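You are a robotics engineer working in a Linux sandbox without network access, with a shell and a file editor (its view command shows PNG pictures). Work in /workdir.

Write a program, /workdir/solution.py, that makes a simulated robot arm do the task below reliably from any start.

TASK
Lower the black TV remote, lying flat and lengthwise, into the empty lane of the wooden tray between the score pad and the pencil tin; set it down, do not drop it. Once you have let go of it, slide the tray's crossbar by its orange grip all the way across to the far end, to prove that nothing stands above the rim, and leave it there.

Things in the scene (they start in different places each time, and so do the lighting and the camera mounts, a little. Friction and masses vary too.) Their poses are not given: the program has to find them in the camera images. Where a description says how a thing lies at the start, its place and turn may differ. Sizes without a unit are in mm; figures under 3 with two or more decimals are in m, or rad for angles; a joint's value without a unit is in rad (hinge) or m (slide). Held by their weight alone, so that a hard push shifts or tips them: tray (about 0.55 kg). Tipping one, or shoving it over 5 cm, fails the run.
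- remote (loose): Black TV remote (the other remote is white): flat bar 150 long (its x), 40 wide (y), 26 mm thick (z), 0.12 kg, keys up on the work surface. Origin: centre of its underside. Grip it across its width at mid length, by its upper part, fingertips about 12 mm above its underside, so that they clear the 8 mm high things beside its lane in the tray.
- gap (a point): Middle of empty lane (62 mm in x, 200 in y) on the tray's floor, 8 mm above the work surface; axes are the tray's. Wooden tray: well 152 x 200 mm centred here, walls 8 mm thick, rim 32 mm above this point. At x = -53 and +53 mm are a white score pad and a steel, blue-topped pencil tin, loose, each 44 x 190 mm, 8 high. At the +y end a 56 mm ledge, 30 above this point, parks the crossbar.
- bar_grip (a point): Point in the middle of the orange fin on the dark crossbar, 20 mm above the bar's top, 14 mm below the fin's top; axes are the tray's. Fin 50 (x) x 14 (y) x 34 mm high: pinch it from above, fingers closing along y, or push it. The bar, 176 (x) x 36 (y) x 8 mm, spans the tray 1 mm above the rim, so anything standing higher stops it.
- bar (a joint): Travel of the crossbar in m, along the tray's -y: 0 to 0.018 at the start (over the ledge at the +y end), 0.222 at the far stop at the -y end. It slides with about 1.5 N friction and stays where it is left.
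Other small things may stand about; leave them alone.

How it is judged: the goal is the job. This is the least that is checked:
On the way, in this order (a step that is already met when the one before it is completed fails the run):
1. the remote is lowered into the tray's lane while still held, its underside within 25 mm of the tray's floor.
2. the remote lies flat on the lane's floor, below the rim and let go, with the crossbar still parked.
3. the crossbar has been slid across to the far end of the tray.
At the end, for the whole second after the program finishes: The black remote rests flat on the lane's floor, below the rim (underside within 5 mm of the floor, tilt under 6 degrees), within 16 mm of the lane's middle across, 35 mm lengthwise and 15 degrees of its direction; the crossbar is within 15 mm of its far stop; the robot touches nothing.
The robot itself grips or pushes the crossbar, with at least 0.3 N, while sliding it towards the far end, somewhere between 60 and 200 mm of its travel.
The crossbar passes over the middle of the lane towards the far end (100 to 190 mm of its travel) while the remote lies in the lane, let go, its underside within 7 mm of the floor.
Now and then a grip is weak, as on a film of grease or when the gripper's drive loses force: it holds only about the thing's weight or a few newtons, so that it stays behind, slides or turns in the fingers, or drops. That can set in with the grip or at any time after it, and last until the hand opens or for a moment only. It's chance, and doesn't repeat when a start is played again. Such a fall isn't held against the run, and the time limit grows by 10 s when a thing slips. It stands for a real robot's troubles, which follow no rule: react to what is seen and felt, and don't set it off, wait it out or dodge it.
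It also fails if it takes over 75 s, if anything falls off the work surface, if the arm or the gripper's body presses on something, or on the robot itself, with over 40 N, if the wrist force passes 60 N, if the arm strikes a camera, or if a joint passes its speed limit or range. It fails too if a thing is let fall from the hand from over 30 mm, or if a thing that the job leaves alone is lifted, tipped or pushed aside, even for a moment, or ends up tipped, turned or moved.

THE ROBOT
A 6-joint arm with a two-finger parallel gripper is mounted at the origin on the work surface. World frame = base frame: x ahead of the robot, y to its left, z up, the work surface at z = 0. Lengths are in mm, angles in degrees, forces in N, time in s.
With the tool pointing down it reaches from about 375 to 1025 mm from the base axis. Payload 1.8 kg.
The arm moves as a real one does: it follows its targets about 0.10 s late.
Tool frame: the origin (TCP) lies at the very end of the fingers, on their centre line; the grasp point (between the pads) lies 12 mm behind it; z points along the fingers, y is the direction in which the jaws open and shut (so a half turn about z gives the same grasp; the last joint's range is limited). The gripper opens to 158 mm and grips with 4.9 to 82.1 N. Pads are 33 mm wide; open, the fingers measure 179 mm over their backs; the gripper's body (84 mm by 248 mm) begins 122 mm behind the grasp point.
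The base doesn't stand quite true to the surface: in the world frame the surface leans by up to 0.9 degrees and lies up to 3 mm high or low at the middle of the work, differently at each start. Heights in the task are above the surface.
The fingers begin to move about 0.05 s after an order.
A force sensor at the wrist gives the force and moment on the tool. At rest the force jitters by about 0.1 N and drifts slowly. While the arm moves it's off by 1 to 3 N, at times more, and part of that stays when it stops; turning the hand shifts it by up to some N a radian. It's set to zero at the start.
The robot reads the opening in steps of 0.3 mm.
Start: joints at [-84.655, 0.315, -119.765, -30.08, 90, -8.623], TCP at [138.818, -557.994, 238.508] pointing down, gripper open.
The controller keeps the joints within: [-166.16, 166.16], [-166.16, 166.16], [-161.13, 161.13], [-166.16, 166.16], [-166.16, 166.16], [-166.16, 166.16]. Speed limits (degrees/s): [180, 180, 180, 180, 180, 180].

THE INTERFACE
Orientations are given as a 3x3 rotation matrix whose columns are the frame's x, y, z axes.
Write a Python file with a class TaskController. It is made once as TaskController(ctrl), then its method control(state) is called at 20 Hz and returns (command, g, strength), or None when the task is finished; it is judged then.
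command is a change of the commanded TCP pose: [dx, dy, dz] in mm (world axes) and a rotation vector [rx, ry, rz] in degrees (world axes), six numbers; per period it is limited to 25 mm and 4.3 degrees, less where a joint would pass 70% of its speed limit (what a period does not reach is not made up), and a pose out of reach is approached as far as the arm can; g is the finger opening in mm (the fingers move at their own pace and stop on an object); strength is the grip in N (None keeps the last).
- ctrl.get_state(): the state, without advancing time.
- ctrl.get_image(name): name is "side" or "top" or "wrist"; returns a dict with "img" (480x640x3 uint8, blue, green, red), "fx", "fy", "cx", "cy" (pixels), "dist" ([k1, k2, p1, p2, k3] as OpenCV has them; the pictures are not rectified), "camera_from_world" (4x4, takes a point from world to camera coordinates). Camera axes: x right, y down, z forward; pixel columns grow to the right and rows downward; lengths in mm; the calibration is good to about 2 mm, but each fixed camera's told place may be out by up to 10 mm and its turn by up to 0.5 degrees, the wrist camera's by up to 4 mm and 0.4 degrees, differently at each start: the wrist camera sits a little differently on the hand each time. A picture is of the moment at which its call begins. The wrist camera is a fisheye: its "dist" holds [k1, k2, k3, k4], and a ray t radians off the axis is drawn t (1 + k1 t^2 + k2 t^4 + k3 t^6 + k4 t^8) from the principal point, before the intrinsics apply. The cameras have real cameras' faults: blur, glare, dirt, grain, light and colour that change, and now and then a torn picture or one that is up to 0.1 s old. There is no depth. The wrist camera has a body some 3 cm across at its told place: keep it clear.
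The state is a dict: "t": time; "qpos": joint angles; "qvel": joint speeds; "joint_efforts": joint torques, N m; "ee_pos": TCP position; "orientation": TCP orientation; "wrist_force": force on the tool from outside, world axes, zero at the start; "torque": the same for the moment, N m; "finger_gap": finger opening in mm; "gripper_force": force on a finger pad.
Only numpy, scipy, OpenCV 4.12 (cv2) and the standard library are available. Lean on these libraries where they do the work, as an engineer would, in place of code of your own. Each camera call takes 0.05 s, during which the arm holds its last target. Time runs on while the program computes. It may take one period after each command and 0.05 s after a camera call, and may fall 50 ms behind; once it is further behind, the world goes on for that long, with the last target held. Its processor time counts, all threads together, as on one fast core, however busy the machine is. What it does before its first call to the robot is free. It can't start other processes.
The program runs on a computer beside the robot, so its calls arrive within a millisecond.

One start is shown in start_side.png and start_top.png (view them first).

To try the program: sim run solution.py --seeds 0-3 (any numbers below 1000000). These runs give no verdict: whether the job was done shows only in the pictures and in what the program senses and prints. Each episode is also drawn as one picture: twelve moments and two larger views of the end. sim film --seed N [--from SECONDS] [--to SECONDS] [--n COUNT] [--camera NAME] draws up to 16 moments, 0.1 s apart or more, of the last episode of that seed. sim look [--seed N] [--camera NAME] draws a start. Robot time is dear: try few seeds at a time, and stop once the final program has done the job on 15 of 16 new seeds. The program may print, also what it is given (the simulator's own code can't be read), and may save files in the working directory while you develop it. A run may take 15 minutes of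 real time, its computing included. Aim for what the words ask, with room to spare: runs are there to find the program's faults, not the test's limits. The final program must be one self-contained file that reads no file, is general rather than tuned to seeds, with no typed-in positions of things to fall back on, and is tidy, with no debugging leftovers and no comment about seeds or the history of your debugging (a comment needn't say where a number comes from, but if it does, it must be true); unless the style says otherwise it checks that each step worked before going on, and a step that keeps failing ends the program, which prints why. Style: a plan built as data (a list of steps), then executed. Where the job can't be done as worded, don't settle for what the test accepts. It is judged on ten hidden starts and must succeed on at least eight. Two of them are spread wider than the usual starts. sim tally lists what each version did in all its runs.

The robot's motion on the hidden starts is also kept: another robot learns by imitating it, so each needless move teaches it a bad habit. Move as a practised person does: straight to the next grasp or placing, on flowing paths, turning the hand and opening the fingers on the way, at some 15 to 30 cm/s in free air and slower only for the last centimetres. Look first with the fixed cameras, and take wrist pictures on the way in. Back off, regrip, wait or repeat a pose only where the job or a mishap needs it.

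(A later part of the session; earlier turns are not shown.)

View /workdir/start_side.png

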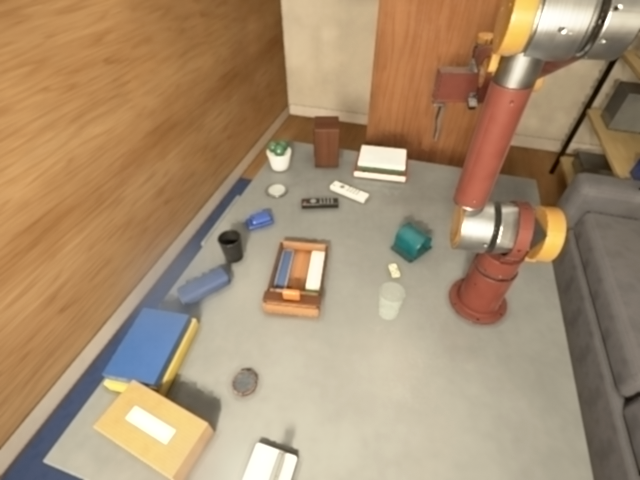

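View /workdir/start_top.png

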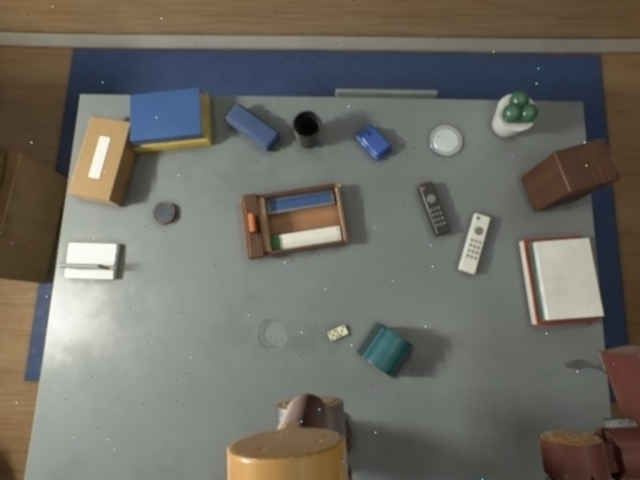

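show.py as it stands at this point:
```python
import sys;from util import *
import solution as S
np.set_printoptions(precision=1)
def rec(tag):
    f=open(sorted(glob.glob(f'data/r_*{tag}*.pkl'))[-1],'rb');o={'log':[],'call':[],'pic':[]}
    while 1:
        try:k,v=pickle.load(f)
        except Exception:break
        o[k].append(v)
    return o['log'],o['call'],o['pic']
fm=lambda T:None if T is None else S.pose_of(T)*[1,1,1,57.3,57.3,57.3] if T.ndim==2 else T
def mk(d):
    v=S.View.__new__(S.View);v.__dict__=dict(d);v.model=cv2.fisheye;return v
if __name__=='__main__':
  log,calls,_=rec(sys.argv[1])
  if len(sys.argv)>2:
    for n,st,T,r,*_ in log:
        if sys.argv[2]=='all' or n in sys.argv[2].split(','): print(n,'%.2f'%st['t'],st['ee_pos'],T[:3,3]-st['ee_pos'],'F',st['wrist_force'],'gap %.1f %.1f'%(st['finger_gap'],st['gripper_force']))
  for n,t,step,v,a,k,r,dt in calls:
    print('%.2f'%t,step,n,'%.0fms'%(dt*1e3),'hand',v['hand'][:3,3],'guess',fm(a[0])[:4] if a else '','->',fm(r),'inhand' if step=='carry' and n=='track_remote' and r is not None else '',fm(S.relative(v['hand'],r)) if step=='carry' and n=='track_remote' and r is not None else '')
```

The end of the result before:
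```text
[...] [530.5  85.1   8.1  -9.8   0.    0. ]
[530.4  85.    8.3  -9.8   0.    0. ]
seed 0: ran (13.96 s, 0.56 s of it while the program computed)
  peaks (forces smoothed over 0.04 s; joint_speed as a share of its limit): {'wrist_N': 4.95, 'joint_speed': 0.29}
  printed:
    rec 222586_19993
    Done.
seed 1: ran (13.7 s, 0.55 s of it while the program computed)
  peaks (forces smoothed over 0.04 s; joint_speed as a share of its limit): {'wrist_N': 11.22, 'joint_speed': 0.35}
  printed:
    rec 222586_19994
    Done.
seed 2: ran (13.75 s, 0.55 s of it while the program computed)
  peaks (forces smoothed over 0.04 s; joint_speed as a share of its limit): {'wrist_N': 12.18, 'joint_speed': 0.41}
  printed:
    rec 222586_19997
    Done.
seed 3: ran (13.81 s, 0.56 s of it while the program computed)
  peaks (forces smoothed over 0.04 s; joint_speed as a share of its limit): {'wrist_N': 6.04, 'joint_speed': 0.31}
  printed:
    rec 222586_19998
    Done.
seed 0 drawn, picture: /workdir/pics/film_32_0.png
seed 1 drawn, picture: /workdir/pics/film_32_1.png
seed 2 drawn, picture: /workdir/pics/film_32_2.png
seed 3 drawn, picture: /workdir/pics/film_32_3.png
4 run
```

```bash
cd /workdir; cat > trk.py <<'E'
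from show import *
log,calls,pics=rec(sys.argv[1]);T=[l for l in log if l[0]=='slide bar'][0][5]
for n,st,tg,r,rem,tr,ih in log:
    if n in sys.argv[2].split(','):
        print(n,'%.2f'%st['t'],S.apply(np.linalg.inv(T),st['ee_pos']),'F',st['wrist_force']@T[:3,:3],'gap %.1f %.2f'%(st['finger_gap'],st['gripper_force']))
E
for t in 19993 19994 19997 19998; do python3 show.py $t; echo; done; python3 trk.py 19993 "set down,release,slide bar"; python3 trk.py 19997 "set down,release,slide bar"
```

```text
0.00  wrist_camera_shift 4ms hand [ 138.7 -555.8  237.1] guess  -> [ 0.8  1.  -0.4]  
3.16 reach remote track_remote 12ms hand [ 478.5 -165.   127.6] guess [ 521.2 -118.     0.   -89. ] -> [ 515.  -117.5    4.4  -88.5    0.     0. ]  
3.36 reach remote track_remote 8ms hand [ 502.3 -136.7  119.7] guess [ 515.  -117.5    4.4  -88.5] -> [ 515.2 -117.     3.4  -88.3    0.    -0. ]  
6.06 carry track_remote 8ms hand [535.8 102.9 117.4] guess [ 536.   103.7  104.1 -107.2] -> [ 535.5  103.8  103.6 -106.8    0.1   -0.1] inhand [ -0.7  -0.5 -13.8   0.4   0.1  -0. ]
6.06 carry track_tray 12ms hand [535.8 102.9 117.4] guess [544.9 146.5   9.9 -21. ] -> [543.  142.7  11.7 -19.    0.    0. ]  
6.26 carry track_remote 8ms hand [538.4 132.9 114.5] guess [ 538.1  133.7  100.7 -109.1] -> [ 538.1  133.7  100.8 -109.1    0.    -0.2] inhand [ -0.7  -0.4 -13.7   0.4   0.1  -0. ]
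6.26 carry track_tray 12ms hand [538.4 132.9 114.5] guess [543.  142.7  11.7 -19. ] -> [543.3 142.7  11.8 -19.4   0.    0. ]  
8.71 reach fin track_tray 16ms hand [595.3 297.1 102.1] guess [543.1 142.7  11.8 -19.2] -> [543.2 143.3  11.9 -19.3   0.    0. ]  
8.71 reach fin track_remote 12ms hand [595.3 297.1 102.1] guess [ 543.8  142.7   13.7 -109.2] -> [ 544.5  142.8    9.6 -109.8    0.     0.1]  
12.51 withdraw track_tray 12ms hand [522.7  85.1 102.3] guess [543.1 142.7  11.8 -19.2] -> None  
12.61 withdraw track_tray 8ms hand [522.6  85.6 102.3] guess [543.1 142.7  11.8 -19.2] -> [544.3 133.3  11.9 -19.9   0.    0. ]  
12.61 withdraw track_bar 4ms hand [522.6  85.6 102.3] guess [544.3 133.3  11.9 -19.9] -> 222.0  

0.00  wrist_camera_shift 4ms hand [ 138.5 -555.5  234.2] guess  -> [-2.4  0.8  0.3]  
2.95 reach remote track_remote 12ms hand [ 372.5 -159.3  126.7] guess [ 391.2 -121.4    0.  -104. ] -> [ 399.8 -134.3    1.  -104.3    0.    -0. ]  
3.15 reach remote track_remote 12ms hand [ 389.5 -134.9  117.1] guess [ 399.8 -134.3    1.  -104.3] -> [ 399.7 -134.6    1.9 -104.2    0.    -0. ]  
5.75 carry track_remote 12ms hand [500.5  43.1 115.2] guess [ 500.5   43.1  101.8 -101. ] -> [ 500.8   42.5  102.5 -100.8    0.1   -0.2] inhand [  0.5   0.5 -12.8   0.2   0.1  -0. ]
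5.75 carry track_tray 12ms hand [500.5  43.1 115.2] guess [527.9  84.4   8.7 -10. ] -> [530.8  85.7   7.8  -9.8   0.    0. ]  
5.95 carry track_remote 12ms hand [517.6  71.3 113.1] guess [ 518.    70.7  100.3 -100.2] -> [ 518.    70.7  100.3 -100.2    0.1   -0.2] inhand [  0.5   0.5 -12.8   0.2   0.1  -0. ]
5.95 carry track_tray 8ms hand [517.6  71.3 113.1] guess [530.8  85.7   7.8  -9.8] -> [530.5  85.1   7.9  -9.8   0.    0. ]  
8.55 reach fin track_tray 24ms hand [557.9 247.4  99. ] guess [530.7  85.4   7.8  -9.8] -> [530.2  86.6   7.7  -9.8   0.    0. ]  
8.55 reach fin track_remote 8ms hand [557.9 247.4  99. ] guess [532.   85.5   8.2 -99.8] -> [532.9  85.9   6.5 -99.8   0.    0.2]  
12.35 withdraw track_tray 8ms hand [519.   24.9  98.3] guess [530.7  85.4   7.8  -9.8] -> [529.5  77.9   8.5  -9.6   0.    0. ]  
12.35 withdraw track_bar 4ms hand [519.   24.9  98.3] guess [529.5  77.9   8.5  -9.6] -> 222.5  

0.00  wrist_camera_shift 4ms hand [ 138.7 -555.5  234.3] guess  -> [1.2 1.4 2.1]  
3.00 reach remote track_remote 12ms hand [ 525.1 -278.7  126.6] guess [ 576.9 -241.     0.    12. ] -> [ 568.7 -240.2   -2.8   12.2   -0.     0. ]  
3.20 reach remote track_remote 8ms hand [ 554.4 -257.6  117.5] guess [ 568.7 -240.2   -2.8   12.2] -> [ 568.5 -240.3   -2.2   12.4   -0.    -0. ]  
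5.80 carry track_remote 8ms hand [474.2 -68.  114.8] guess [473.9 -68.5 102.2  59.4] -> [473.8 -69.2 105.3  59.6   0.1   0.3] inhand [   1.2    0.2   -9.5 -179.8    0.     0. ]
5.80 carry track_tray 12ms hand [474.2 -68.  114.8] guess [450.1 -21.1   6.8 -17. ] -> None  
6.00 carry track_remote 12ms hand [459.1 -37.3 114.8] guess [458.9 -38.5 105.3  68.1] -> [459.  -38.3 104.8  68.1  -0.    0. ] inhand [   1.     0.3  -10.  -179.8    0.     0. ]
6.00 carry track_tray 12ms hand [459.1 -37.3 114.8] guess [450.1 -21.1   6.8 -17. ] -> [450.7 -21.2   7.1 -16.8   0.    0. ]  
6.20 carry track_remote 8ms hand [454.3 -22.6 104. ] guess [454.3 -23.6  94.   72.2] -> [454.6 -23.3  92.7  71.9  -0.1  -0.6] inhand [  0.7   0.4 -11.4 179.9   0.   -0. ]
6.20 carry track_tray 16ms hand [454.3 -22.6 104. ] guess [450.7 -21.2   7.1 -16.8] -> [450.6 -21.4   6.9 -16.9   0.    0. ]  
8.60 reach fin track_tray 20ms hand [497.6 135.4  98.1] guess [450.6 -21.3   7.  -16.8] -> [450.  -19.3   8.5 -16.7   0.    0. ]  
8.60 reach fin track_remote 8ms hand [497.6 135.4  98.1] guess [452.4 -21.3   8.8  73.2] -> [451.5 -21.3   5.8  73.4  -0.   -0.3]  
12.40 withdraw track_tray 12ms hand [430.4 -79.3  95.9] guess [450.6 -21.3   7.  -16.8] -> [449.3 -28.5   7.1 -17.1   0.    0. ]  
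12.40 withdraw track_bar 0ms hand [430.4 -79.3  95.9] guess [449.3 -28.5   7.1 -17.1] -> 221.5  

0.00  wrist_camera_shift 4ms hand [ 138.8 -555.5  234.2] guess  -> [ 0.2 -1.  -1.1]  
2.56 reach remote track_remote 8ms hand [ 460.3 -414.9  129.3] guess [ 513.6 -391.2    0.  -124. ] -> [ 513.1 -383.6   -1.5 -123.8    0.     0. ]  
2.76 reach remote track_remote 10ms hand [ 492.1 -401.   118. ] guess [ 513.1 -383.6   -1.5 -123.8] -> [ 513.2 -383.6   -1.5 -124.     0.    -0. ]  
5.96 carry track_remote 8ms hand [549.  -29.1 115.5] guess [549.  -28.9 103.2 -92. ] -> [549.  -28.9 103.1 -92.2   0.1  -0.3] inhand [ -0.2   0.  -12.5  -0.2   0.    0. ]
5.96 carry track_tray 12ms hand [549.  -29.1 115.5] guess [556.3  14.5   7.3   2. ] -> [558.6  17.9   6.7   2.8   0.    0. ]  
6.16 carry track_remote 7ms hand [553.1   1.7 114.4] guess [553.1   1.9 102.  -89.3] -> [553.2   1.9 102.  -89.3   0.    0.1] inhand [ -0.1   0.  -12.5  -0.2   0.    0. ]
6.16 carry track_tray 12ms hand [553.1   1.7 114.4] guess [558.6  17.9   6.7   2.8] -> [558.3  17.7   6.1   2.9   0.    0. ]  
8.66 reach fin track_tray 15ms hand [549.3 181.8  98.1] guess [558.4  17.8   6.4   2.8] -> [557.1  18.7   6.3   2.9   0.    0. ]  
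8.66 reach fin track_remote 12ms hand [549.3 181.8  98.1] guess [559.7  17.2   8.8 -87.2] -> [560.1  17.6   5.4 -87.   -0.1   0.2]  
12.46 withdraw track_tray 8ms hand [560.7 -42.8  96.9] guess [558.4  17.8   6.4   2.8] -> [561.3  10.6   6.5   3.    0.    0. ]  
12.46 withdraw track_bar 0ms hand [560.7 -42.8  96.9] guess [561.3  10.6   6.5   3. ] -> 222.5  

set down 6.71 [ 1.9 -0.3 56.6] F [ 1.6 -0.3 -1.1] gap 40.0 16.00
set down 6.76 [ 2.1  0.  49.7] F [ 0.9 -0.3 -1.2] gap 40.0 16.00
set down 6.81 [ 2.1  0.2 42.8] F [ 1.4 -0.4 -1.7] gap 40.0 16.00
set down 6.86 [ 2.  -0.2 36. ] F [ 1.5 -0.4 -1.4] gap 40.0 16.00
set down 6.91 [ 1.5 -0.4 30. ] F [ 0.3 -0.  -2.3] gap 40.0 16.00
set down 6.96 [ 0.8 -0.6 25.6] F [ 0.4 -0.2 -2.8] gap 40.0 16.00
set down 7.01 [ 0.8 -0.7 23.2] F [ 0.7 -0.5 -2.4] gap 40.0 16.00
set down 7.06 [ 1.2 -0.5 22. ] F [ 0.8 -0.3 -1.8] gap 40.0 16.00
set down 7.11 [ 1.7 -0.1 21.4] F [ 0.6  0.3 -1.3] gap 40.0 16.00
set down 7.16 [ 1.9 -0.1 20.6] F [ 1.   0.4 -0.7] gap 40.0 16.00
set down 7.21 [ 1.7 -0.2 19.4] F [ 0.8 -0.1 -1.3] gap 40.0 16.00
set down 7.26 [ 1.4 -0.3 18.1] F [ 0.6  0.1 -1.7] gap 40.0 16.00
set down 7.31 [ 1.1 -0.4 16.8] F [ 1.  -0.  -1.6] gap 40.0 16.00
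release 7.36 [ 1.1 -0.5 15.7] F [-1.4 -0.9  5.1] gap 40.0 16.02
release 7.41 [ 2.1 -0.1 15.7] F [-0.9 -0.9  7.1] gap 40.0 16.02
slide bar 9.01 [ -0.1 172.4  73.4] F [ 0.9  0.1 -0.4] gap 16.1 0.00
slide bar 9.06 [  1.2 172.9  69.4] F [ 1.2 -0.5 -0.1] gap 16.1 0.00
slide bar 9.11 [  1.  173.   66.2] F [ 1.1 -0.1 -0.6] gap 16.1 0.00
slide bar 9.16 [ -0.2 172.6  64. ] F [ 1.1  0.6 -1. ] gap 16.1 0.00
slide bar 9.21 [ -1.1 171.7  63.4] F [ 0.7 -0.5  0. ] gap 16.1 0.00
slide bar 9.26 [ -2.2 170.   62.3] F [1.1 2.9 1.1] gap 16.1 0.00
slide bar 9.31 [ -3.5 163.6  60.2] F [ 0.3  0.5 -1. ] gap 16.1 0.00
slide bar 9.36 [ -3.9 156.6  59.3] F [0.1 2.1 0.2] gap 16.1 0.88
slide bar 9.41 [ -3.7 149.2  59.3] F [ 0.1  1.7 -0.5] gap 16.1 0.87
slide bar 9.46 [ -3.5 141.6  59.3] F [-0.3  1.8 -0.7] gap 16.1 0.92
slide bar 9.51 [ -2.9 133.4  59.3] F [-0.3  1.5 -1.7] gap 16.1 0.86
slide bar 9.56 [ -2.2 125.6  59.3] F [ 0.7  1.8 -1.8] gap 16.1 0.88
slide bar 9.61 [ -1.6 117.8  59.3] F [ 1.7  1.7 -0.5] gap 16.1 0.86
slide bar 9.66 [ -1.  110.2  59.3] F [ 1.1  1.2 -0.6] gap 16.1 0.86
slide bar 9.71 [ -0.5 102.7  59.2] F [ 0.   1.6 -1. ] gap 16.1 0.87
slide bar 9.76 [-0.1 95.3 59.1] F [0.2 1.7 1. ] gap 16.1 0.88
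slide bar 9.81 [ 0.2 88.  59. ] F [-0.6  1.8  1.2] gap 16.1 0.92
slide bar 9.86 [ 0.5 80.3 58.6] F [-0.7  1.4  1.3] gap 16.1 0.91
slide bar 9.91 [ 0.8 72.4 58.1] F [-0.3  2.   0.9] gap 16.1 0.90
slide bar 9.96 [ 1.  64.7 57.6] F [-0.2  1.6  1. ] gap 16.1 0.90
slide bar 10.01 [ 1.  57.2 57.1] F [-0.2  2.3  0.8] gap 16.1 0.90
slide bar 10.06 [ 1.1 49.6 56.5] F [0.7 2.8 1.8] gap 16.1 0.90
slide bar 10.11 [ 1.  42.  55.9] F [1.2 1.5 1.5] gap 16.1 0.90
slide bar 10.16 [ 1.  34.5 55.3] F [0.3 2.4 0.9] gap 16.1 0.90
slide bar 10.21 [ 0.9 26.9 54.7] F [0.1 2.  1.5] gap 16.1 0.90
slide bar 10.26 [ 0.8 19.4 54.1] F [-0.1  1.7  1.1] gap 16.1 0.90
slide bar 10.31 [ 0.6 11.9 53.5] F [1.1 1.1 1.6] gap 16.1 0.90
slide bar 10.36 [ 0.5  4.4 52.9] F [1.2 1.1 1.5] gap 16.1 0.90
slide bar 10.41 [ 0.4 -3.  52.3] F [0.  1.9 2. ] gap 16.1 0.90
slide bar 10.46 [  0.4 -10.5  51.8] F [1.  2.  1.2] gap 16.1 0.90
slide bar 10.51 [  0.3 -18.   51.2] F [1.2 1.3 2. ] gap 16.1 0.90
slide bar 10.56 [  0.2 -25.5  50.7] F [1.2 1.8 1.9] gap 16.1 0.90
slide bar 10.61 [  0.2 -32.9  50.1] F [1.2 0.8 1.5] gap 16.1 0.89
slide bar 10.66 [  0.2 -39.9  49.6] F [1.8 0.4 2. ] gap 16.1 0.85
slide bar 10.71 [  0.1 -45.7  49.1] F [1.3 0.1 1.9] gap 16.1 0.81
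slide bar 10.76 [  0.1 -49.9  48.7] F [ 0.6 -0.2  1.9] gap 16.1 0.78
slide bar 10.81 [  0.  -52.6  48.5] F [0.7 0.2 1.5] gap 16.1 0.76
slide bar 10.86 [  0.  -54.2  48.4] F [0.6 0.9 1.4] gap 16.1 0.76
slide bar 10.91 [  0.1 -55.3  48.3] F [1.  1.5 1.4] gap 16.1 0.77
slide bar 10.96 [  0.1 -56.3  48.2] F [0.9 1.6 1.1] gap 16.1 0.77
slide bar 11.01 [  0.1 -57.3  48. ] F [0.7 1.5 1.3] gap 16.1 0.77
slide bar 11.06 [  0.1 -58.4  47.9] F [0.9 1.5 1.4] gap 16.1 0.77
slide bar 11.11 [  0.1 -59.4  47.8] F [0.7 1.2 1.2] gap 16.1 0.77
slide bar 11.16 [  0.1 -60.5  47.7] F [0.3 1.5 1.4] gap 16.1 0.77
slide bar 11.21 [  0.1 -61.6  47.6] F [0.5 1.8 1.2] gap 16.1 0.77
slide bar 11.26 [  0.1 -62.7  47.5] F [0.7 1.1 1.6] gap 16.1 0.77
slide bar 11.31 [  0.1 -63.9  47.3] F [0.8 1.2 1.4] gap 16.1 0.77
slide bar 11.36 [  0.1 -65.   47.2] F [0.7 1.4 1.4] gap 16.1 0.77
slide bar 11.41 [  0.1 -66.1  47.1] F [1.2 1.1 1.1] gap 16.1 0.77
slide bar 11.46 [  0.1 -67.2  47. ] F [1.2 1.4 1.3] gap 16.1 0.77
slide bar 11.51 [  0.1 -68.3  46.8] F [0.9 1.3 1. ] gap 16.1 0.77
slide bar 11.56 [  0.1 -69.1  46.7] F [0.8 1.  1.6] gap 16.1 0.75
slide bar 11.61 [  0.1 -69.5  46.7] F [0.7 1.2 1.5] gap 16.1 0.75
set down 6.55 [ 0.9  0.9 55.8] F [ 0.2 -0.7 -2. ] gap 40.0 15.98
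set down 6.60 [ 1.1  1.1 49. ] F [-0.3 -1.2 -1.9] gap 40.0 15.98
set down 6.65 [ 1.3  1.2 42.2] F [-0.2 -0.6 -2.5] gap 40.0 15.98
set down 6.70 [ 1.1  0.9 35.5] F [ 0.4 -0.1 -2.7] gap 40.0 15.98
set down 6.75 [ 0.5  1.  29.6] F [ 0.5  0.5 -2.7] gap 40.0 15.98
set down 6.80 [ 0.   1.  25.3] F [ 0.2  0.4 -3.1] gap 40.0 15.98
set down 6.85 [ 0.1  0.9 22.8] F [-0.1 -0.6 -2.1] gap 40.0 15.98
set down 6.90 [ 0.7  1.2 21.4] F [-0.2 -0.  -1.5] gap 40.0 15.98
set down 6.95 [ 1.2  1.1 20.3] F [ 0.1 -0.3 -1.5] gap 40.0 15.98
set down 7.00 [ 1.2  1.1 19.1] F [ 0.2 -0.2 -1.4] gap 40.0 15.98
set down 7.05 [ 0.9  1.2 17.6] F [-0.3 -0.1 -1.5] gap 40.0 15.98
set down 7.10 [ 0.6  1.  16.2] F [-0.4 -0.4 -1.4] gap 40.0 15.98
set down 7.15 [ 0.4  1.1 14.8] F [ 0.  -0.1 -1.2] gap 40.0 15.98
set down 7.20 [ 0.2  1.1 13.5] F [-1.  -0.9  0.4] gap 40.0 15.98
release 7.25 [ 1.2  1.1 13.1] F [-3.9 -1.2  8.3] gap 40.0 16.00
release 7.30 [ 2.6  1.3 13.1] F [-4.  -0.5 17.5] gap 40.0 16.05
slide bar 8.90 [  2.1 173.6  74.6] F [1.  0.3 0.7] gap 16.1 0.00
slide bar 8.95 [  1.8 173.6  69.8] F [-0.1 -0.2 -0.7] gap 16.1 0.00
slide bar 9.00 [  0.4 173.   65.7] F [-0.9 -0.4 -1.5] gap 16.1 0.00
slide bar 9.05 [ -0.5 172.5  63.9] F [-0.1 -0.8 -1.3] gap 16.1 0.00
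slide bar 9.10 [ -0.9 172.4  63.8] F [-0.8  1.4  0.2] gap 16.1 0.00
slide bar 9.15 [ -0.7 169.8  63.4] F [0.6 1.8 0.9] gap 16.1 0.00
slide bar 9.20 [ -1.3 163.1  61.5] F [ 0.9  0.8 -1.7] gap 16.1 0.00
slide bar 9.25 [ -2.5 155.9  60.1] F [-0.6  0.5 -0.9] gap 16.1 0.00
slide bar 9.30 [ -2.5 148.5  59.8] F [ 0.1 -1.  -0.6] gap 16.1 0.64
slide bar 9.35 [ -2.3 141.9  59.9] F [-0.2  2.7 -0.3] gap 16.1 0.91
slide bar 9.40 [ -2.  134.   59.8] F [-1.7  2.1  0.6] gap 16.1 0.93
slide bar 9.45 [ -1.5 126.1  59.7] F [-1.1  1.8  0.4] gap 16.1 0.88
slide bar 9.50 [ -1.  118.5  59.6] F [-1.6  1.   0.5] gap 16.1 0.90
slide bar 9.55 [ -0.5 110.5  59.4] F [-0.9  1.8  0.3] gap 16.1 0.91
slide bar 9.60 [ -0.1 102.6  59.2] F [-0.6  0.5  0.6] gap 16.1 0.90
slide bar 9.65 [ 0.2 94.9 58.8] F [-0.3  0.9  1.5] gap 16.1 0.90
slide bar 9.70 [ 0.5 87.3 58.5] F [-0.1  1.1  1.7] gap 16.1 0.90
slide bar 9.75 [ 0.7 79.8 58.1] F [-0.3  1.1  1.2] gap 16.1 0.90
slide bar 9.80 [ 0.8 72.3 57.8] F [-0.3  1.   1.4] gap 16.1 0.90
slide bar 9.85 [ 1.  64.8 57.4] F [-0.5  1.7  1.5] gap 16.1 0.90
slide bar 9.90 [ 1.1 57.3 56.9] F [-0.5  1.3  1.8] gap 16.1 0.90
slide bar 9.95 [ 1.2 49.8 56.5] F [-0.4  1.1  1.5] gap 16.1 0.90
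slide bar 10.00 [ 1.3 42.3 56. ] F [-1.1  1.7  2.6] gap 16.1 0.90
slide bar 10.05 [ 1.3 34.7 55.6] F [-0.2  1.6  2.6] gap 16.1 0.90
slide bar 10.10 [ 1.4 27.3 55.1] F [0.1 1.3 1.4] gap 16.1 0.90
slide bar 10.15 [ 1.4 19.8 54.6] F [-0.4  1.5  1.5] gap 16.1 0.90
slide bar 10.20 [ 1.5 12.3 54.1] F [-0.5  0.7  1.8] gap 16.1 0.90
slide bar 10.25 [ 1.5  4.7 53.6] F [0.1 0.6 1.9] gap 16.1 0.90
slide bar 10.30 [ 1.5 -2.8 53.1] F [0.5 1.3 1.1] gap 16.1 0.90
slide bar 10.35 [  1.5 -10.3  52.6] F [-0.2  1.4  1.5] gap 16.1 0.90
slide bar 10.40 [  1.5 -17.8  52.1] F [-0.7  1.4  1.5] gap 16.1 0.90
slide bar 10.45 [  1.5 -25.3  51.6] F [-0.4  1.5  1.7] gap 16.1 0.90
slide bar 10.50 [  1.5 -32.7  51.1] F [-0.4  1.3  2.1] gap 16.1 0.89
slide bar 10.55 [  1.5 -39.7  50.7] F [0.2 1.2 1.1] gap 16.1 0.86
slide bar 10.60 [  1.4 -45.6  50.2] F [0.1 0.4 1.3] gap 16.1 0.81
slide bar 10.65 [  1.3 -49.8  49.9] F [0.7 0.7 0.8] gap 16.1 0.78
slide bar 10.70 [  1.3 -52.5  49.7] F [0.6 1.4 1.2] gap 16.1 0.77
slide bar 10.75 [  1.2 -54.2  49.6] F [0.6 1.3 0.9] gap 16.1 0.77
slide bar 10.80 [  1.2 -55.4  49.6] F [0.3 1.1 1.7] gap 16.1 0.77
slide bar 10.85 [  1.1 -56.5  49.5] F [0.5 1.  1.4] gap 16.1 0.77
slide bar 10.90 [  1.1 -57.5  49.4] F [0.5 1.3 1.8] gap 16.1 0.77
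slide bar 10.95 [  1.1 -58.5  49.4] F [0.6 1.2 1.6] gap 16.1 0.77
slide bar 11.00 [  1.  -59.5  49.3] F [0.4 1.4 1.4] gap 16.1 0.77
slide bar 11.05 [  1.  -60.6  49.3] F [0.3 1.5 1.8] gap 16.1 0.77
slide bar 11.10 [  1.  -61.6  49.1] F [-0.2  1.4  1.7] gap 16.1 0.77
slide bar 11.15 [  0.8 -62.7  48.7] F [0.3 1.5 1. ] gap 16.1 0.78
slide bar 11.20 [  0.7 -63.   48.4] F [-0.4  3.4  3.6] gap 16.1 1.72
slide bar 11.25 [  0.8 -63.6  48.2] F [-0.6  4.1  3.5] gap 16.1 1.87
slide bar 11.30 [  0.8 -65.4  48. ] F [-0.1  2.4  3.1] gap 16.1 1.38
slide bar 11.35 [  0.5 -66.9  47.5] F [0.  1.8 2.2] gap 16.1 1.29
slide bar 11.40 [  0.3 -67.7  47.1] F [0.1 2.5 2.9] gap 16.1 1.51
slide bar 11.45 [  0.2 -68.4  47. ] F [-0.   2.6  3. ] gap 16.1 1.52
slide bar 11.50 [  0.2 -69.   46.8] F [-0.1  2.1  2.8] gap 16.1 1.44
```

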